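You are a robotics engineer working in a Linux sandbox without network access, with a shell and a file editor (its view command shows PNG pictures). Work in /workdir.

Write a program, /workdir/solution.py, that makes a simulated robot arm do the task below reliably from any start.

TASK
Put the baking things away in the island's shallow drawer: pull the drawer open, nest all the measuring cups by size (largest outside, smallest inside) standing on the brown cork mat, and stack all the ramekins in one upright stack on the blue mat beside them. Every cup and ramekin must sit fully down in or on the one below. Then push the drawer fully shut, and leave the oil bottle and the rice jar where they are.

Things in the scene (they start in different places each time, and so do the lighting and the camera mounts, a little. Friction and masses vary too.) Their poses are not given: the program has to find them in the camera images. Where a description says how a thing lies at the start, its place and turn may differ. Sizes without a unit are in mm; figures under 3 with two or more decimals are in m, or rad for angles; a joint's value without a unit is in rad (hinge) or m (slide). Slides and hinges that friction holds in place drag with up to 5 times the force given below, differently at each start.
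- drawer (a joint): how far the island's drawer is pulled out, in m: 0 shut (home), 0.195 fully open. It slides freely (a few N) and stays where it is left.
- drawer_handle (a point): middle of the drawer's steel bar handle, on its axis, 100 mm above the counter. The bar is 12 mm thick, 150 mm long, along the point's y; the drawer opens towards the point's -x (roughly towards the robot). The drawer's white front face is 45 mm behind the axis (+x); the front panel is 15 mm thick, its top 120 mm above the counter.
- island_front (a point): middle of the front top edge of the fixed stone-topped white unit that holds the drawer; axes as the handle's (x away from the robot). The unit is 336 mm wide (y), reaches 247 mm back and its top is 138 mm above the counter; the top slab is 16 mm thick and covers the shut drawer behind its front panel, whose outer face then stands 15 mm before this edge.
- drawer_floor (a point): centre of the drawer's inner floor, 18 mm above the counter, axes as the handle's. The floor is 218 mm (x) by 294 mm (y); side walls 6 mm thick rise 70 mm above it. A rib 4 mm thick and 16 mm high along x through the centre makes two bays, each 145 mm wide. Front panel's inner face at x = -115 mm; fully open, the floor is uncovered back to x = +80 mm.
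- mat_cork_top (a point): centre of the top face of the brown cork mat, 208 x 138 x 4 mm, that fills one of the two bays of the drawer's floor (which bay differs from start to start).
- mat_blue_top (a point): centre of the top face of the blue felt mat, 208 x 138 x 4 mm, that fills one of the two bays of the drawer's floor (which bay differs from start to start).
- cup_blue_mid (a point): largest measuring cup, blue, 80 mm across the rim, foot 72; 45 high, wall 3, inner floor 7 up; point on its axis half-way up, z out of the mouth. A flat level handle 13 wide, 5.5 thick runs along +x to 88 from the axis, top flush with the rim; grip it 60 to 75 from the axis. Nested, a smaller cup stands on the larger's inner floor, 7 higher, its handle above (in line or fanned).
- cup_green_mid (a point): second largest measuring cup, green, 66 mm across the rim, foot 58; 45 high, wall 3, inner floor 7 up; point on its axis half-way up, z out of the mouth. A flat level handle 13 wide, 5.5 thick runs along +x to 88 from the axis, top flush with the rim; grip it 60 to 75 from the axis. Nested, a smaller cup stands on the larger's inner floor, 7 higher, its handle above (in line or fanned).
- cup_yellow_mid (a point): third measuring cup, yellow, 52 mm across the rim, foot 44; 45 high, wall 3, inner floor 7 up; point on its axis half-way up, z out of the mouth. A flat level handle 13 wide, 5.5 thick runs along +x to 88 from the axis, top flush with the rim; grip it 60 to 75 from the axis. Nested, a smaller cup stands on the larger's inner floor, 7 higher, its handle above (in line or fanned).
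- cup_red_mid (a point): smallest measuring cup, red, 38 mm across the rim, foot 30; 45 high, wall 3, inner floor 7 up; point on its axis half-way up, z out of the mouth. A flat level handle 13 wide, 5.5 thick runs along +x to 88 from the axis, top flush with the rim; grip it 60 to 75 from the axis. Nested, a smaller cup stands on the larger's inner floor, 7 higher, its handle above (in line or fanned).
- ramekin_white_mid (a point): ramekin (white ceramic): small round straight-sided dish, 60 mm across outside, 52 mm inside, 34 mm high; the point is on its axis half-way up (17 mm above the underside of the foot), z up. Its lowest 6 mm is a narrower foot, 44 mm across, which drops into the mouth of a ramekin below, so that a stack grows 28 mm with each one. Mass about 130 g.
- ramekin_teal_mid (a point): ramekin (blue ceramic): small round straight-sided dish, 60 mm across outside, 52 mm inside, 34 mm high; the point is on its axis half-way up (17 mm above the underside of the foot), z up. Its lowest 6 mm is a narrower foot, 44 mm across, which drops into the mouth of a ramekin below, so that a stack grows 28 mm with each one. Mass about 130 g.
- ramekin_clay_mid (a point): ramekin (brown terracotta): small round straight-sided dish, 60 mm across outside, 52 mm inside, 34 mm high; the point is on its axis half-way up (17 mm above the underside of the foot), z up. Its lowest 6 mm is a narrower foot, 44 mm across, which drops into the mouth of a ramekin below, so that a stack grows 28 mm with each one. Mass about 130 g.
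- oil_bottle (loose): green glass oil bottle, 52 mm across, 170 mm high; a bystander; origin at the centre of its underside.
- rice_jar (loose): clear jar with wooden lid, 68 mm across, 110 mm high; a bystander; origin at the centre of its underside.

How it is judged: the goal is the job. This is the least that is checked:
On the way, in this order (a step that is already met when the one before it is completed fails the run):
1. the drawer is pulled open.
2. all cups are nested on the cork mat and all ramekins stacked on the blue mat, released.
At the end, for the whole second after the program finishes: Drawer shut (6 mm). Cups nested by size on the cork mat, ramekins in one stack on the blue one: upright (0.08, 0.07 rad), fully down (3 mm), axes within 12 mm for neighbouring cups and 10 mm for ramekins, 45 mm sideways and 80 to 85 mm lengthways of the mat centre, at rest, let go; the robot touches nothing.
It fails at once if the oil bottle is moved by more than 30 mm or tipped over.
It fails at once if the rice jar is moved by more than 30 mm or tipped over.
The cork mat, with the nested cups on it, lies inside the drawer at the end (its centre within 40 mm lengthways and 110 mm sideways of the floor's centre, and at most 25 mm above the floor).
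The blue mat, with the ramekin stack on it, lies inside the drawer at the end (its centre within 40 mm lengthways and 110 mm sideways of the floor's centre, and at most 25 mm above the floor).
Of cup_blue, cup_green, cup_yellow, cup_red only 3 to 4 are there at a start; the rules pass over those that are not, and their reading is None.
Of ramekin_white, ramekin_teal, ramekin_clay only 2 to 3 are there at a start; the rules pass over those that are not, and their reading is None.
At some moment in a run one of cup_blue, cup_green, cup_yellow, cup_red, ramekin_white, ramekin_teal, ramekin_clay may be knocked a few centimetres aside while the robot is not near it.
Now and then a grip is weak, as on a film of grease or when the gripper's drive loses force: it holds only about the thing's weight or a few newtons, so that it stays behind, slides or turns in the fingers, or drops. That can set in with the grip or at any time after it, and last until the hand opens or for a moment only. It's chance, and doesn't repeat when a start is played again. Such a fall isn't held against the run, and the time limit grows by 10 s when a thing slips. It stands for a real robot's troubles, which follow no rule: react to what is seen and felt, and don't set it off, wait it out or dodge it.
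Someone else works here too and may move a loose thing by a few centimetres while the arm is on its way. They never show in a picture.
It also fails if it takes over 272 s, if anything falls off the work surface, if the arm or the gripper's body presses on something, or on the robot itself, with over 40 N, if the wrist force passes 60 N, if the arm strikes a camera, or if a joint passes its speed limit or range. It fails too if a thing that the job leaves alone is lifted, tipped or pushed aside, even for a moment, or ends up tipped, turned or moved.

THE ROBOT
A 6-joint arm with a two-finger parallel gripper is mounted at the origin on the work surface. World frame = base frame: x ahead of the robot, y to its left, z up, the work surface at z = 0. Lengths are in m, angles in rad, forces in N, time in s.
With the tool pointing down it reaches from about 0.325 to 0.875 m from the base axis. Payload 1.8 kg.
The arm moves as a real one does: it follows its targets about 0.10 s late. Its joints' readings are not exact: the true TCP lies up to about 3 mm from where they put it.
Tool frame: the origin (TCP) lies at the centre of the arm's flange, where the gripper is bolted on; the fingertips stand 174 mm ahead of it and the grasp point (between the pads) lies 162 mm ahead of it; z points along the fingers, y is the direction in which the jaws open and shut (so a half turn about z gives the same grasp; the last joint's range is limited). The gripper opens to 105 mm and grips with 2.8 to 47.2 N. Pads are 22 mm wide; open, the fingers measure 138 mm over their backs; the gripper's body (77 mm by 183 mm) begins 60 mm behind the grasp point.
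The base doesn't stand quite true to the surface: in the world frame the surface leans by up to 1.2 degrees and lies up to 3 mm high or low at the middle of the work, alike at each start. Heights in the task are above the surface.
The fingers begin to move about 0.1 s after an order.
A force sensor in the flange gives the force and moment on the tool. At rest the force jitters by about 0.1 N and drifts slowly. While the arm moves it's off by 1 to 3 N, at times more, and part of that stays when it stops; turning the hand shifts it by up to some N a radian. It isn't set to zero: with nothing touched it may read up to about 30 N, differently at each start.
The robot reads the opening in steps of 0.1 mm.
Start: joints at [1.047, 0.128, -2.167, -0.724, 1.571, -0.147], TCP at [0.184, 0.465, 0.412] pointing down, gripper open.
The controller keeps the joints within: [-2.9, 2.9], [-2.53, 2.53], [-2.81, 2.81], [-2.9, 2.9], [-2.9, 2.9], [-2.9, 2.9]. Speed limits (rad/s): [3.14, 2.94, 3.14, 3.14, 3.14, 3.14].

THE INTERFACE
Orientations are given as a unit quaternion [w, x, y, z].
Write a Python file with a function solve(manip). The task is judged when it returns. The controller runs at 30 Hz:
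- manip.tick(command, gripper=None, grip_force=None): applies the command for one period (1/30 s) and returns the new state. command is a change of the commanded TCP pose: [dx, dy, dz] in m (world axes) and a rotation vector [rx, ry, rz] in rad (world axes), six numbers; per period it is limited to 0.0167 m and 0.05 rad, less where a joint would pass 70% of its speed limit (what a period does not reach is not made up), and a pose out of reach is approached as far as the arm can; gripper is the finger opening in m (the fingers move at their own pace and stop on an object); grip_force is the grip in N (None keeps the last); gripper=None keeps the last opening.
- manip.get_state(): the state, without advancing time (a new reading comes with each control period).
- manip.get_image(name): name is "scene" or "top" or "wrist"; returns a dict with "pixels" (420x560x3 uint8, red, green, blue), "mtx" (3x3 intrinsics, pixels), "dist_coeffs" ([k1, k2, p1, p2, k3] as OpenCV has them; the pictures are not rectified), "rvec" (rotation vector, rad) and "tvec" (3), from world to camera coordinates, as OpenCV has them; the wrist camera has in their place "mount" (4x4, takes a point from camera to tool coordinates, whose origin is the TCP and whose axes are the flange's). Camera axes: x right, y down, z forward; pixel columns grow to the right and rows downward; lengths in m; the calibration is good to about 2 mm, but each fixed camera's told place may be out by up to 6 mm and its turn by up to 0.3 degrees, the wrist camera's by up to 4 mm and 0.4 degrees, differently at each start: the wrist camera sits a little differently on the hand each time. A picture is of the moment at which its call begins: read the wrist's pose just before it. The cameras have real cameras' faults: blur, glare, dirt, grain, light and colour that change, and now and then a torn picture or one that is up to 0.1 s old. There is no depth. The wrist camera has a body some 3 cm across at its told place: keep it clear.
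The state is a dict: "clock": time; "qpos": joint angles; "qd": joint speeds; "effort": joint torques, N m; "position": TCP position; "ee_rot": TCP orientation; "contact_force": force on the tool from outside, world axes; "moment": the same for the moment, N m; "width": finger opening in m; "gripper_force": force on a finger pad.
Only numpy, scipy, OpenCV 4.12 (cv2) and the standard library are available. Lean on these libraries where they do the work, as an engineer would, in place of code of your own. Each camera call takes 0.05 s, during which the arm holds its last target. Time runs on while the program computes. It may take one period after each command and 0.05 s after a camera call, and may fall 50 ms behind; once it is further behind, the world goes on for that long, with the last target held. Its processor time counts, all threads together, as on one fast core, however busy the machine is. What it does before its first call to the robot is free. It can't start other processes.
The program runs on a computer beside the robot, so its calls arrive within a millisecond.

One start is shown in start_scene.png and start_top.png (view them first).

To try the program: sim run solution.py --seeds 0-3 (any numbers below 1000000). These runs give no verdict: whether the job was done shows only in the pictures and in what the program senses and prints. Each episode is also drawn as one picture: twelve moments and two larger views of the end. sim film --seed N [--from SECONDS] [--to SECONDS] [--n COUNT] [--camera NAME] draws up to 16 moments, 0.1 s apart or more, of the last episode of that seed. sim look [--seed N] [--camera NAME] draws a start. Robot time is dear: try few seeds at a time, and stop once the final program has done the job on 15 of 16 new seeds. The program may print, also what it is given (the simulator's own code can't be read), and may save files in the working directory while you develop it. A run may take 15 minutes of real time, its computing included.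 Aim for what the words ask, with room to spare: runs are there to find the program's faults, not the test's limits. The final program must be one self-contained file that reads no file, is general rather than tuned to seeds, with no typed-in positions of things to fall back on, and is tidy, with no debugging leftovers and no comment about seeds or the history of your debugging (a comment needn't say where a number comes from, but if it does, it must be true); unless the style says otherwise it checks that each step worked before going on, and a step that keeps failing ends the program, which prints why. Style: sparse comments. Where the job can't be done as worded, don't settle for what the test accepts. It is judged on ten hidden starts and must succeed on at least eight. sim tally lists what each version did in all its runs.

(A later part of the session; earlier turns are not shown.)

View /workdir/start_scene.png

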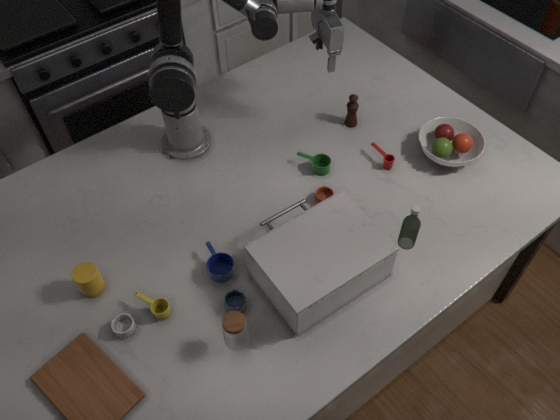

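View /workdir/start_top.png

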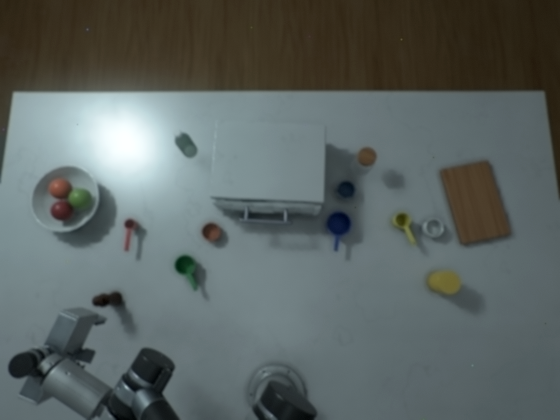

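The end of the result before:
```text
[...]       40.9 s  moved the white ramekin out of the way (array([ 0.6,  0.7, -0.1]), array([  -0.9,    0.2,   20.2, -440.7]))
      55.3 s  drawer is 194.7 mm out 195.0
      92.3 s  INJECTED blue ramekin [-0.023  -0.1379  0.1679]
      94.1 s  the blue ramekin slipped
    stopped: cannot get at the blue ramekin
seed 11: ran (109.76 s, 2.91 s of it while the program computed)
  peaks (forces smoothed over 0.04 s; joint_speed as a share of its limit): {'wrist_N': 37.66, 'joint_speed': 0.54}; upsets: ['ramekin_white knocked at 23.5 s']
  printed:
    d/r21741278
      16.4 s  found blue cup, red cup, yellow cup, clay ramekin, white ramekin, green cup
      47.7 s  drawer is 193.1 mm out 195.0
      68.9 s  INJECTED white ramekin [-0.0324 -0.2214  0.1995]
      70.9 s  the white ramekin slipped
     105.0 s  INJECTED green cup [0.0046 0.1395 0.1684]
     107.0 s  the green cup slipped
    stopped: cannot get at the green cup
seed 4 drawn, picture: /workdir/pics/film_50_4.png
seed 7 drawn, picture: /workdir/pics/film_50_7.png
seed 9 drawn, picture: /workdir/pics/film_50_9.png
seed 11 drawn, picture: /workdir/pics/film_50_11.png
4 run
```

```bash
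cd /workdir && wc -l solution.py && sed -n 1,660p solution.py
```

```bash
cd /workdir && sed -n 660,1000p solution.py
```

```bash
cd /workdir && sed -n 1000,1500p solution.py
```

```text
1494 solution.py
"""Put the measuring cups and the ramekins away in the island's drawer."""
from collections import deque, namedtuple
from dataclasses import dataclass, replace
from functools import cached_property

import cv2
import numpy as np
from scipy.optimize import least_squares
from scipy.spatial.transform import Rotation as Rot

cv2.setNumThreads(1)

DT = 1 / 30
TIP = 0.174
WIDE, PINCH = 0.105, 0.018
CRUISE = 0.19
STROKE = 0.195
MAT_TOP = 0.022
BAY = 0.0745
HANDLE_END, HANDLE_HALF, HANDLE_GRIP = 0.088, 0.0065, 0.070
ROOM, LEAST_ROOM = 0.007, 0.0025
TRIES = 7
LEAN = 0.87
DOWN = np.array([0.0, 0.0, -1.0])

Kind = namedtuple("Kind", "name cup radius wall height rise hue")
CUPS = [Kind("blue cup", True, 0.040, 0.003, 0.045, 0.007, 228),
        Kind("green cup", True, 0.033, 0.003, 0.045, 0.007, 125),
        Kind("yellow cup", True, 0.026, 0.003, 0.045, 0.007, 50),
        Kind("red cup", True, 0.019, 0.003, 0.045, 0.007, 0)]
RAMEKINS = [Kind("white ramekin", False, 0.030, 0.004, 0.034, 0.028, None),
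            Kind("blue ramekin", False, 0.030, 0.004, 0.034, 0.028, 212),
            Kind("clay ramekin", False, 0.030, 0.004, 0.034, 0.028, 14)]
KINDS = CUPS + RAMEKINS

Grasp = namedtuple("Grasp", "room hand opening width")


class Failure(Exception):
    """A step kept failing."""


class Mishap(Exception):
    """A step failed and may be tried again."""


class Slip(Exception):
    """The load moved in the fingers. Carries its new (pose, swing), or None if it is gone."""


# ---------------------------------------------------------------- geometry

def pose(rot, pos):
    T = np.eye(4)
    T[:3, :3], T[:3, 3] = rot.as_matrix(), pos
    return T


def level(x, y, z, yaw=0.0):
    c, s = np.cos(yaw), np.sin(yaw)
    return np.array([[c, -s, 0, x], [s, c, 0, y], [0, 0, 1, z], [0, 0, 0, 1]])


def apply(T, pts):
    return np.asarray(pts) @ T[:3, :3].T + T[:3, 3]


def wrap(a):
    return (a + np.pi) % (2 * np.pi) - np.pi


def heading(T):
    return np.arctan2(T[1, 0], T[0, 0])


def corners(xs, ys, zs):
    return np.array([(x, y, z) for x in xs for y in ys for z in zs])


def segments(*ends, step=0.004):
    """An outline of straight edges: points, and the direction at each."""
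    pts, dirs = [], []
    for a, b in np.array(ends, float):
        length = np.linalg.norm(b - a)
        n = max(3, round(length / step))
        pts.append(a + np.outer((np.arange(n) + 0.5) / n, b - a))
        dirs.append(np.tile((b - a) / length, (n, 1)))
    return np.vstack(pts), np.vstack(dirs)


def circle(radius, n=72):
    a = np.linspace(0, 2 * np.pi, n, endpoint=False)
    return radius * np.c_[np.cos(a), np.sin(a), 0 * a], np.c_[-np.sin(a), np.cos(a), 0 * a]


def rectangle(x0, x1, half, z):
    a, b, c, d = corners((x0, x1), (-half, half), (z,))
    return segments((a, b), (b, d), (d, c), (c, a))


def join(*outlines):
    return tuple(np.vstack(part) for part in zip(*outlines))


def moved(T, outline):
    return apply(T, outline[0]), outline[1] @ T[:3, :3].T


def rim(kind):
    return join(circle(kind.radius), circle(kind.radius - kind.wall))


def top_outline(kind):
    if not kind.cup:
        return rim(kind)
    sides = [((kind.radius + 0.004, y, 0), (HANDLE_END - 0.002, y, 0)) for y in (-HANDLE_HALF, HANDLE_HALF)]
    return join(rim(kind), segments(*sides, step=0.002))


# The island's frame lies on the counter under the middle of the shut drawer's handle.
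BAR = rectangle(-0.006, 0.006, 0.075, 0.100)
PANEL = rectangle(0.045, 0.060, 0.161, 0.120)
SLAB = rectangle(0.060, 0.307, 0.168, 0.138)
TRAY = join(rectangle(0.060, 0.290, 0.153, 0.088), rectangle(0.066, 0.284, 0.147, 0.088),
            rectangle(0.066, 0.284, 0.002, 0.034))
FRONT = join(BAR, PANEL)
SLAB_FRONT = tuple(part[SLAB[0][:, 0] < 0.16] for part in SLAB)
FLOOR_X = 0.175


@dataclass(eq=False)
class Item:
    kind: Kind
    at: np.ndarray  # rim centre x, y, z and the handle's heading
    mishaps: int = 0

    def points(self):
        return apply(level(*self.at), top_outline(self.kind)[0][::2])


# ---------------------------------------------------------------- vision

def lookup(image, uv, mode=cv2.INTER_LINEAR):
    out = cv2.remap(image, np.float32(uv).reshape(len(uv), -1, 2), None, mode)
    return out.reshape(uv.shape[:-1] + image.shape[2:])


class Grid:
    """A level raster; columns run along x, rows along y."""

    def __init__(self, centre, half, step):
        half = np.broadcast_to(half, 2)
        self.x, self.y = np.asarray(centre[:2]) - half
        self.nx, self.ny = (int(n) + 1 for n in 2 * half / step)
        self.step = step

    def point(self, row, col):
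        return np.stack([self.x + col * self.step, self.y + row * self.step], -1)

    def cell(self, pts):
        return tuple(np.int32((pts[..., i] - origin) / self.step + 0.5) for i, origin in ((1, self.y), (0, self.x)))

    def peaks(self, score, least, window=9):
        rows, cols = np.nonzero((score > least) & (score == cv2.dilate(score, np.ones((window, window), np.uint8))))
        return sorted(zip(score[rows, cols], self.point(rows, cols)), key=lambda peak: -peak[0])

    def kernel(self, outline):
        pts, dirs = outline
        n = int(np.abs(pts[:, :2]).max() / self.step) + 2
        col, row = np.int32(pts[:, :2] / self.step + n + 0.5).T
        angle = 2 * np.arctan2(dirs[:, 1], dirs[:, 0])
        kernel = np.zeros((2 * n + 1, 2 * n + 1, 3), np.float32)
        np.add.at(kernel, (row, col), np.c_[np.cos(angle), np.sin(angle), np.ones(len(pts))] / len(pts))
        return kernel

    def match(self, field, outline, least_seen=0.75):
        """How well the visible part of a level outline, centred on each cell, follows the edge field."""
        a, b, seen = (cv2.filter2D(plane, -1, kernel, borderType=cv2.BORDER_CONSTANT)
                      for plane, kernel in zip(cv2.split(field), cv2.split(self.kernel(outline))))
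        return (a + b) / np.maximum(seen, least_seen)


AREA = Grid((0.52, 0), (0.38, 0.76), 0.004)


class View:
    """An undistorted, white-balanced wrist picture with the camera's pose."""

    def __init__(self, shot, maps, flange, mount, width):
        self.K, self.camera = shot["mtx"], flange @ mount
        raw = np.float32(shot["pixels"])
        few = raw[:380:8, ::8].reshape(-1, 3) + 1
        sat = np.ptp(few, axis=1) / few.max(1)
        few = few[sat <= max(0.25, np.percentile(sat, 15))]
        white = np.median(few[few.sum(1) >= np.median(few.sum(1))], 0)
        rgb = cv2.remap(raw, *maps, cv2.INTER_CUBIC, borderMode=cv2.BORDER_REPLICATE)
        self.rgb = np.maximum(cv2.transform(cv2.GaussianBlur(rgb, (0, 0), 0.6), np.diag(1 / white)), 0)
        self.valid = np.zeros(raw.shape[:2], np.uint8)
        body_row = int(self.project(apply(flange, [0.0385, 0, 0.066]))[1])
        self.valid[3:body_row - 5, 3:-3] = 1
        for side in (-1, 1) if width is not None else ():
            y = side * width / 2
            self.hide(apply(flange, corners((-0.012, 0.012), (y, y + side * 0.017), (0.08, TIP))))
            self.hide(apply(flange, corners((-0.012, 0.012), (y, y + side * 0.065), (0.08, 0.105))))

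    def hide(self, pts):
        hull = cv2.convexHull(np.int32(self.project(pts)))
        cv2.fillConvexPoly(self.valid, hull, 0)
        cv2.polylines(self.valid, [hull], True, 0, 7)

    def project(self, pts):
        q = (np.asarray(pts) - self.camera[:3, 3]) @ self.camera[:3, :3] @ self.K.T
        return q[..., :2] / np.maximum(q[..., 2:], 0.01)

    def sees(self, pts):
        return lookup(self.valid, self.project(pts), cv2.INTER_NEAREST) > 0

    def colours(self, pts):
        return lookup(self.rgb, self.project(pts))

    def flatten(self, image, grid, z):
        cell = np.array([[grid.step, 0, grid.x], [0, grid.step, grid.y], [0, 0, z], [0, 0, 1]])
        H = self.K @ np.linalg.inv(self.camera)[:3] @ cell
        return cv2.warpPerspective(image, H, (grid.nx, grid.ny), flags=cv2.INTER_LINEAR | cv2.WARP_INVERSE_MAP)

    @cached_property
    def edges(self):
        """Per pixel: the edge's direction as a doubled angle times a saturating strength, and visibility."""
        log = cv2.GaussianBlur(cv2.log(self.rgb + 0.15), (0, 0), 0.7)
        gx, gy = cv2.Scharr(log, -1, 1, 0, scale=1 / 32), cv2.Scharr(log, -1, 0, 1, scale=1 / 32)
        xx, yy, xy = (cv2.transform(g, np.ones((1, 3))) for g in (gx * gx, gy * gy, gx * gy))
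        seen = np.float32(self.valid)
        gain = seen / (xx + yy + 0.035 ** 2)
        return cv2.merge([(yy - xx) * gain, 2 * xy * gain, seen])

    def field(self, grid, z):
        """The edges laid on a level plane, in world directions."""
        return cv2.transform(self.flatten(self.edges, grid, z), level(0, 0, 0, 2 * heading(self.camera))[:3, :3])

    def agreement(self, outline, T, shifts=None):
        """How well the visible part of an outline at any pose follows the edges; one value per shift, if given."""
        pts, dirs = outline
        shifted = np.zeros((1, 1, 3)) if shifts is None else shifts[:, None]
        uv = self.project(apply(T, pts) + shifted)
        along = self.project(apply(T, pts + 1e-4 * dirs) + shifted) - uv
        angle = -2 * np.arctan2(along[..., 1], along[..., 0])
        a, b, seen = np.moveaxis(lookup(self.edges, uv), 2, 0)
        score = np.sum(a * np.cos(angle) + b * np.sin(angle), 1) / np.maximum(seen.sum(1), 0.6 * len(pts))
        return score[0] if shifts is None else score


def merged_field(views, grid, z, least=1.0):
    total = sum(view.field(grid, z) for view in views)
    return total / np.maximum(total[..., 2:], least)


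def fit_edges(views, outline, place, guess, sigma, reaches=(4, 2.5, 2)):
    """Draw an outline, posed by place(x), onto the edges in the views. Returns x and the share that fits."""
    x = guess = np.array(guess, float)
    pts, dirs = outline
    sigma = np.broadcast_to(sigma, x.shape)

    def nearest_edges(view, T, reach):
        steps = np.arange(-reach - 1, reach + 1.01, 0.5)
        uv = view.project(apply(T, pts))
        along = view.project(apply(T, pts + 1e-4 * dirs)) - uv
        normal = along[:, ::-1] * [1, -1] / (np.linalg.norm(along, axis=1, keepdims=True) + 1e-9)
        profile = lookup(view.rgb, uv[:, None] + steps[:, None] * normal[:, None])
        slope = np.linalg.norm(profile[:, 2:] - profile[:, :-2], axis=2)
        mid = slope[:, 1:-1]
        peak = (mid >= slope[:, :-2]) & (mid > slope[:, 2:])
        i, k = np.arange(len(uv)), (peak * mid * np.exp(-0.5 * (steps[2:-2] / reach) ** 2)).argmax(1)
        a, b, c = slope[i, k], slope[i, k + 1], slope[i, k + 2]
        shift = steps[k + 2] + np.clip(0.25 * (a - c) / np.minimum(a - 2 * b + c, -1e-6), -0.5, 0.5)
        weight = np.clip((peak[i, k] * b / (profile.mean((1, 2)) + 0.15) - 0.02) / 0.1, 0, 1)
        seen = view.sees(apply(T, pts))
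        return view, pts[seen], normal[seen], (uv + shift[:, None] * normal)[seen], weight[seen]

    def misfit(x):
        T = place(x)
        return np.concatenate([((view.project(apply(T, p)) - uv) * n).sum(1) for view, p, n, uv, _ in found])

    for reach in reaches:
        found = [nearest_edges(view, place(x), reach) for view in views]
        weights = np.concatenate([f[-1] for f in found])
        if weights.sum() < 10:
            return guess, 0.0
        x = least_squares(lambda x: np.r_[misfit(x) * weights, 0.5 * (x - guess) / sigma], x, x_scale=sigma,
                          loss="soft_l1", f_scale=0.4, ftol=1e-3, max_nfev=12).x
    return x, float(np.mean((np.abs(misfit(x)) < 1) & (weights > 0.2)))


def looks_like(kind, rgb, spread=30):
    hsv = cv2.cvtColor(np.float32(rgb).reshape(-1, 1, 3), cv2.COLOR_RGB2HSV).reshape(np.shape(rgb))
    if kind.hue is None:
        return (hsv[..., 1] < 0.2) & (hsv[..., 2] > 0.3)
    return (hsv[..., 1] > 0.2) & (np.abs((hsv[..., 0] - kind.hue + 180) % 360 - 180) < spread)


def right_colour(view, kind, T):
    pts = apply(T, join(*(circle(r, 24) for r in (kind.radius - 0.0015, kind.radius - 0.004)))[0])
    pts = pts[view.sees(pts)]
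    return len(pts) > 10 and bool(looks_like(kind, np.median(view.colours(pts), 0)))


def find_handle(view, kind, centre):
    """Heading of the strip of the cup's colour that leaves its rim, and how clear it is."""
    angles = np.radians(np.arange(0, 360, 1.5))
    strip = corners(np.linspace(kind.radius + 0.006, 0.083, 12), (-0.011, -0.004, 0.004, 0.011), (0,))
    pts = np.array([apply(level(*centre, a), strip) for a in angles])
    rgb = view.colours(pts).reshape(len(angles), 12, 4, 3)
    inside = (looks_like(kind, rgb)[..., 1:3] & view.sees(pts).reshape(-1, 12, 4)[..., 1:3]).all(2)
    contrast = np.linalg.norm(np.log(rgb[:, :, (0, 3)] + 0.15) - np.log(rgb[:, :, (1, 2)] + 0.15), axis=3)
    score = (inside * np.minimum(contrast / 0.3, 1).mean(2)).mean(1)
    return angles[score.argmax()], score.max()


def colour_step(view, kind, centre):
    """How much more of the item's own colour lies on a rim than just outside it."""
    on, off = (looks_like(kind, view.colours(centre + circle(kind.radius + d)[0]), 14).mean() for d in (-0.0015, 0.002))
    return on - off


def rims_in(view, kinds, grid, z, least, window=9):
    """(score, kind, centre) of the rims, all of one size, that a view shows at height z."""
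    peaks = grid.peaks(grid.match(view.field(grid, z), rim(kinds[0])), least, window)
    return [(score, kind, np.r_[xy, z]) for score, xy in peaks[:16] for kind in kinds
            if right_colour(view, kind, level(*xy, z))]


def fit_item(views, kind, at):
    """Refine an upright item's place and heading at a known height."""
    x, share = fit_edges(views, top_outline(kind), lambda x: level(x[0], x[1], at[2], x[2]), [at[0], at[1], at[3]],
                         [0.003, 0.003, 0.05])
    return np.array([x[0], x[1], at[2], x[2] if kind.cup else at[3]]), share


def find_item(view, kind, near, reach, heights, least=0.33):
    """Pose of an upright item whose rim is at one of the heights, or None."""
    grid = Grid(near, reach + kind.radius, 0.001)
    rims = [(score + kind.cup * colour_step(view, kind, centre), centre)
            for z in heights for score, _, centre in rims_in(view, [kind], grid, z, least, 3)]
    best = (0.0, None)
    for score, centre in sorted(rims, key=lambda r: -r[0])[:3]:
        yaw, clear = find_handle(view, kind, centre) if kind.cup else (0.0, 1.0)
        at, share = fit_item([view], kind, [*centre, yaw])
        if clear > 0.3 and share > 0.35 and score + share > best[0]:
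            best = (score + share, at)
    return best[1]


def by_handle(held):
    return held[0] > 0.03


def pivoted(held, angle):
    """A cup held by its handle that has swung down about the pads."""
    pin = np.array([0, 0, held[2] - 0.003])
    return level(*pin) @ pose(Rot.from_euler("y", angle), 0) @ level(*-pin) @ level(*held)


def find_held(view, kind, held):
    """(pose, swing) of a gripped item in a view taken in the hand's frame, or None if it does not show."""
    outline = rim(kind)
    if not kind.cup:
        base = moved(level(0, 0, -kind.rise, -held[3]), [part[circle(1)[0][:, 0] > 0.6] for part in circle(kind.radius)])
        outline = join(outline, base)
    shifts = corners(np.linspace(-0.003, 0.003, 7), np.linspace(-0.002, 0.002, 5), (0,))
    scores = 1.2 * view.agreement(outline, level(*held), shifts)
    guesses = [(scores.max(), held + np.r_[shifts[scores.argmax()], 0], 0.0)]
    if by_handle(held):
        others = [(held, swing) for swing in np.arange(0.04, 1.6, 0.02)]
    else:
        others = [(held - [0, 0, drop, 0], 0.0) for drop in np.arange(0.001, 0.021, 0.001)]
    guesses += [(view.agreement(outline, pivoted(*other)), *other) for other in others]
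    score, at, swing = max(guesses, key=lambda guess: guess[0])
    if score < 0.27 or not right_colour(view, kind, pivoted(at, swing)):
        return None
    return (at if swing else fit_item([view], kind, at)[0]), swing


def lying_outline(kind, side):
    """An item on its side, seen from above: origin on its axis half-way up, mouth towards +x, handle to one side."""
    mouth, foot = kind.height / 2, -kind.height / 2

    def arch(x, radius):
        pts, dirs = (part[1:18, [2, 0, 1]] for part in circle(radius, 36))
        return pts + [x, 0, 0], dirs

    def flanks(x0, r0, x1, r1):
        return segments(*[((x0, s * r0, 0), (x1, s * r1, 0)) for s in (-1, 1)], step=0.002)

    if not kind.cup:
        step = foot + kind.height - kind.rise
        return join(arch(mouth, kind.radius), arch(step, kind.radius), arch(foot, 0.022),
                    flanks(step, kind.radius, mouth, kind.radius), flanks(foot, 0.022, step, 0.022))
    handle = segments(*[((x, side * kind.radius, 0), (x, side * 0.08, 0.014 - kind.radius))
                        for x in (mouth, mouth - 0.0055)])
    return join(arch(mouth, kind.radius), arch(foot, kind.radius - 0.004), handle,
                flanks(foot, kind.radius - 0.004, mouth, kind.radius))


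def find_lying(view, kind, near):
    """(score, pose) of an item on its side whose middle is near a point."""
    shifts = corners(*[np.arange(-0.024, 0.025, 0.002)] * 2, (0,))
    body = corners(np.linspace(-0.3, 0.4, 6) * kind.height, np.linspace(-0.7, 0.7, 7) * kind.radius, (0,))
    guesses = []
    for outline in [lying_outline(kind, side) for side in (-1, 1)[:1 + kind.cup]]:
        for yaw in np.radians(np.arange(0, 360, 8)):
            scores = view.agreement(outline, level(*near, yaw), shifts)
            at = np.r_[near + shifts[scores.argmax()], yaw]
            fill = looks_like(kind, view.colours(apply(level(*at), body))).mean()
            guesses.append((scores.max() * fill, at, outline, fill))
    best = (0.0, None)
    for _, at, outline, fill in sorted(guesses, key=lambda guess: -guess[0])[:4]:
        x, _ = fit_edges([view], outline, lambda x: level(x[0], x[1], near[2], x[2]), at[[0, 1, 3]], [0.003, 0.003, 0.1])
        at = np.r_[x[:2], near[2], x[2]]
        best = max(best, (view.agreement(outline, level(*at)) * fill, at), key=lambda b: b[0])
    return best


def find_patches(view, kind, near, z):
    """Places near a point where the item's colour comes with edges, likeliest first."""
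    grid = Grid(near, 0.2, 0.004)
    edges = cv2.blur(cv2.magnitude(view.edges[..., 0], view.edges[..., 1]), (7, 7))
    patch = cv2.blur(edges * looks_like(kind, view.rgb, 16), (3, 3))
    score = cv2.GaussianBlur(view.flatten(patch, grid, z), (0, 0), 0.7 * kind.radius / grid.step)
    return [xy for _, xy in grid.peaks(score, 0.08)]


def find_bottle(views):
    """The oil bottle's place, from the circles of its base, shoulder and cap."""
    score = sum(np.max([AREA.match(merged_field(views, AREA, z, 2), circle(radius, 120)) for z, radius in rings], 0)
                for rings in (((0, 0.022), (0, 0.025)), ((0.11, 0.025), (0.12, 0.025)), ((0.168, 0.012), (0.168, 0.014))))
    return AREA.point(*np.unravel_index(score.argmax(), score.shape))


def find_items(views, bottle):
    """The cups and ramekins that stand on the counter."""
    rims = [(*r, view) for view in views for kinds in [[cup] for cup in CUPS] + [RAMEKINS]
            for r in rims_in(view, kinds, Grid(view.camera[:2, 3], 0.27, 0.0015), kinds[0].height, 0.4)]
    ranked = []
    for score, kind, centre, view in rims:
        others = [(s, v) for s, k, c, v in rims if k == kind and v is not view and np.linalg.norm(c - centre) < 0.009]
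        score += max((s for s, _ in others), default=-1)
        if score > 1.0 and np.linalg.norm(centre[:2] - bottle) > 0.04:
            yaw, clear = find_handle(view, kind, centre) if kind.cup else (0.0, 1.0)
            if clear > 0.45:
                ranked.append((score, kind, [*centre, yaw], [view] + [v for _, v in others]))
    items = {}
    for _, kind, at, seen_in in sorted(ranked, key=lambda r: -r[0]):
        if kind not in items and all(np.linalg.norm(i.at[:2] - at[:2]) > 0.04 for i in items.values()):
            at, _ = fit_item(seen_in, kind, at)
            if sum(view.agreement(rim(kind), level(*at)) > 0.42 for view in views) >= 2:
                items[kind] = Item(kind, at)
    return items


def find_island(views):
    grid = Grid((0.6, 0), (0.25, 0.4), 0.003)
    parts = [(merged_field(views, grid, part[0][0, 2]), part) for part in (BAR, SLAB_FRONT)]
    best = (0, 0, 0, 0)
    for yaw in np.radians(np.arange(-32, 33, 2)):
        turn = level(0, 0, 0, yaw)
        score = sum(grid.match(field, moved(turn, part), 1) for field, part in parts) / 2
        best = max(best, (score.max(), *grid.point(*np.unravel_index(score.argmax(), score.shape)), yaw))
    at, share = fit_edges(views, join(BAR, SLAB_FRONT), lambda x: level(*x), [*best[1:3], 0, best[3]],
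                          [0.005] * 3 + [0.03])
    return level(*at) if best[0] > 0.3 and share > 0.25 else None


def find_clutter(views, items, island, bottle):
    """Points (x, y, top) on everything else: flat things by colour, round things by their edges in stereo."""
    grid = AREA

    def foreign(xy, margin):
        local = apply(np.linalg.inv(island), np.c_[xy, np.zeros(len(xy))])
        keep = (np.abs(local[:, 1]) > 0.175) | (local[:, 0] < -0.02)
        for item in items:
            keep &= np.linalg.norm(xy[:, None] - item.points()[:, :2], axis=2).min(1) > margin
            keep &= np.linalg.norm(xy - item.at[:2], axis=1) > item.kind.radius
        return keep

    masks = []
    for view in views:
        rgb = cv2.blur(view.rgb, (3, 3))
        high, low = np.maximum.reduce(cv2.split(rgb)), np.minimum.reduce(cv2.split(rgb))
        coloured = high - low > 0.25 * high + 0.02
        dark = high < 0.8 * cv2.morphologyEx(high, cv2.MORPH_CLOSE, np.ones((71, 71), np.uint8))
        masks.append(cv2.merge([view.valid * coloured, view.valid * (coloured | dark), view.valid]))

    def share(channel, heights):
        votes = sum(np.float32(view.flatten(mask, grid, z)) for view, mask in zip(views, masks) for z in heights)
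        return votes[..., channel] / np.maximum(votes[..., 2], 1)

    def rings(heights, radii, least, where=1):
        best, shape = np.zeros((grid.ny, grid.nx), np.float32), np.zeros((grid.ny, grid.nx, 2))
        for z in heights:
            field = merged_field(views, grid, z, 2.5)
            for radius in radii:
                score = grid.match(field, circle(radius, 180)) * where
                shape[score > best] = z, radius
                best = np.maximum(best, score)
        return [(xy, *shape[grid.cell(xy)]) for _, xy in grid.peaks(best, least) if foreign(xy[None], 0.027)[0]]

    def post(xy, top, radius):
        return apply(level(*xy, top), join(circle(radius, int(radius * 1200)), circle(radius / 2, 12))[0])

    flat = cv2.morphologyEx(np.uint8(share(0, [0.01]) > 0.8), cv2.MORPH_OPEN, np.ones((3, 3), np.uint8))
    xy = grid.point(*2 * np.array(np.nonzero(flat[::2, ::2])))
    xy = xy[foreign(xy, 0.014)]
    jars = rings(np.arange(0.054, 0.13, 0.008), np.arange(0.028, 0.041, 0.003), 0.45)
    bowls = rings(np.arange(0.05, 0.09, 0.009), np.arange(0.096, 0.125, 0.004), 0.3)
    wide = cv2.dilate(cv2.erode(flat, np.ones((23, 23), np.uint8)), np.ones((35, 35), np.uint8))
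    slim = rings([0], (0.019, 0.022, 0.025, 0.028), 0.33, (share(1, np.arange(0.02, 0.11, 0.02)) > 0.85) & (wide == 0))
    slim = [(c, 0.17, 0.028) for c, _, _ in slim if all(np.linalg.norm(c - o) > r + 0.01 for o, _, r in jars + bowls if r > 0.032)]
    slim.append((bottle, 0.172, 0.029))
    return np.vstack([np.c_[xy, np.full(len(xy), 0.025)]] + [post(c, z + 0.008, r + 0.003) for c, z, r in jars + bowls]
                     + [post(*p) for p in slim])


def true_mount(shots, maps):
    """The wrist camera's mount, corrected by where the pads of the open hand show in the pictures."""
    mount = shots[0]["mount"].copy()
    view = View(dict(shots[0], pixels=np.median([shot["pixels"] for shot in shots], 0)), maps, np.eye(4), mount, None)
    pads = []
    for side in (-1, 1):
        y = side * WIDE / 2
        pads += [((0.0097, y + side * 0.001, 0.1717), (0.0097, y + side * 0.008, 0.1717)),
                 ((-0.0113, y, 0.132), (-0.0113, y, 0.169)),
                 ((-0.0113, y + side * 0.001, 0.1287), (-0.0113, y + side * 0.007, 0.1287))]
    pads = segments(*pads, step=0.001)
    grey = cv2.log(view.rgb.mean(2) + 0.15)
    edges = cv2.GaussianBlur(cv2.magnitude(cv2.Sobel(grey, -1, 1, 0), cv2.Sobel(grey, -1, 0, 1)), (0, 0), 1)
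    shifts = corners(*[np.linspace(-0.005, 0.005, 11)] * 3)
    coarse = shifts[np.sqrt(lookup(edges, view.project(pads[0] - shifts[:, None]))).mean(1).argmax()]
    shift, share = fit_edges([view], pads, lambda x: level(*-x), coarse, 0.002, (3, 2))
    if share > 0.5:
        mount[:3, 3] += shift
    return mount


# ---------------------------------------------------------------- the arm

def hand_pose(hand):
    """Flange pose for a hand (fingertips' x, y, z, yaw, pitch, roll); zero pitch and roll point down."""
    rot = Rot.from_euler("ZYX", [hand[3], hand[4], hand[5] + np.pi])
    return pose(rot, hand[:3] - rot.apply([0, 0, TIP]))


def hand_frame(hand):
    """The frame at the fingertips whose z points back up the hand."""
    return level(*hand[:4]) @ pose(Rot.from_rotvec([0, hand[4], 0]), 0)


def wrist_reach(hand):
    return np.hypot(*apply(hand_frame(hand), [0, 0, 0.28])[:2])


def upright(x, y, z, yaw):
    return np.array([x, y, z, yaw, 0.0, 0.0])


class Arm:
    def __init__(self, manip):
        self.manip = manip
        self.state = manip.get_state()
        self.sent = self.flange()
        self.hand = self.actual()
        self.forces = deque([self.state["contact_force"]] * 10, 10)

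    def flange(self):
        return pose(Rot.from_quat(self.state["ee_rot"], scalar_first=True), self.state["position"])

    def actual(self):
        T = self.flange()
        yaw, pitch, roll = Rot.from_matrix(T[:3, :3]).as_euler("ZYX")
        azimuth = self.state["qpos"][0]
        return np.r_[apply(T, [0, 0, TIP]), azimuth + wrap(yaw - azimuth), pitch, wrap(roll - np.pi)]

    def tick(self, **grip):
        T = hand_pose(self.hand)
        turn = Rot.from_matrix(T[:3, :3] @ self.sent[:3, :3].T).as_rotvec()
        self.state = self.manip.tick(np.r_[T[:3, 3] - self.sent[:3, 3], turn], **grip)
        self.sent = T
        self.forces.append(self.state["contact_force"])

    def wait(self, seconds):
        for _ in range(round(seconds / DT)):
            self.tick()

    def glide(self, goal, speed, stop=None):
        """Straight minimum-jerk move. Returns False if stop() cut it short."""
        start, step = self.hand, np.array(goal, float) - self.hand
        way = np.linalg.norm(step[:3]) + 0.3 * np.linalg.norm(step[4:])
        twist = max(abs(step[3]), abs(step[3] - np.arctan2(goal[1], goal[0]) + np.arctan2(start[1], start[0])) / 1.2)
        if way + 0.1 * twist < 2e-4:
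            return True
        nearest = min(wrist_reach(start + u * step) for u in np.linspace(0.15, 0.85, 7))
        speed = min(speed, max(0.17, 1.7 * (nearest - 0.2)))  # the folded arm's joints turn fast
        n = int(max(1.875 * way / speed, 1.875 * twist / 1.45, 1.9 * np.sqrt(way)) / DT) + 1
        for u in np.arange(1, n + 1) / n:
            self.hand = start + step * u ** 3 * (10 - 15 * u + 6 * u * u)
            self.tick()
            if stop and stop():
                return False
        return True

    def move(self, goal, speed=0.48, stop=None):
        if not self.glide(goal, speed, stop):
            return False
        if self.error() > 0.011:
            self.settle(0.003)
        return True

    def lift(self, z, speed=0.3, stop=None):
        return self.move(np.r_[self.hand[:2], z, self.hand[3:]], speed, stop)

    def error(self):
        return np.abs((self.hand - self.actual()) * [1, 1, 1, 0.15, 0.15, 0.15]).max()

    def settle(self, tolerance=0.0012):
        """Wait for the arm to arrive. An error that stays comes from commands it cut short, and is made up."""
        for _ in range(3):
            for i in range(27):
                self.tick()
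                if i > 2 and self.error() < (tolerance if i < 18 else max(tolerance, 0.0025)):
                    return
            goal, self.hand, self.sent = self.hand, self.actual(), self.flange()
            print("RESYNC", self.state["clock"], 1000 * (goal - self.hand))
            self.glide(goal, 0.06)

    def still(self):
        """Wait until a late picture would show the same as a fresh one."""
        recent = deque(maxlen=4)
        for _ in range(20):
            self.tick()
            recent.append(self.actual())
            if len(recent) == 4 and np.abs((recent[-1] - recent[0]) * [1, 1, 1, 0.3, 0.3, 0.3]).max() < 0.0009:
                return

    def jolt(self, direction):
        """Recent rise of the force that resists motion along a direction."""
        return (np.median(list(self.forces)[:6], 0) - self.forces[-1]) @ direction

    def feel(self, direction, distance, speed, force):
        """Creep until something resists, then take the load off. Returns the hand at the touch, or None."""
        start = self.hand
        for gone in np.r_[np.arange(0, distance, speed * DT), [distance] * 4]:
            self.hand = start + gone * np.r_[direction, 0, 0, 0]
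            self.tick()
            if self.jolt(direction) > force:
                touch, rest = self.actual(), self.forces[0]
                self.hand = self.hand + ((touch - self.hand)[:3] @ direction - 0.001) * np.r_[direction, 0, 0, 0]
                self.wait(0.1)
                for _ in range(15):
                    if (rest - self.forces[-1]) @ direction < force:
                        break
                    self.hand = self.hand - 0.0002 * np.r_[direction, 0, 0, 0]
                    self.tick()
```

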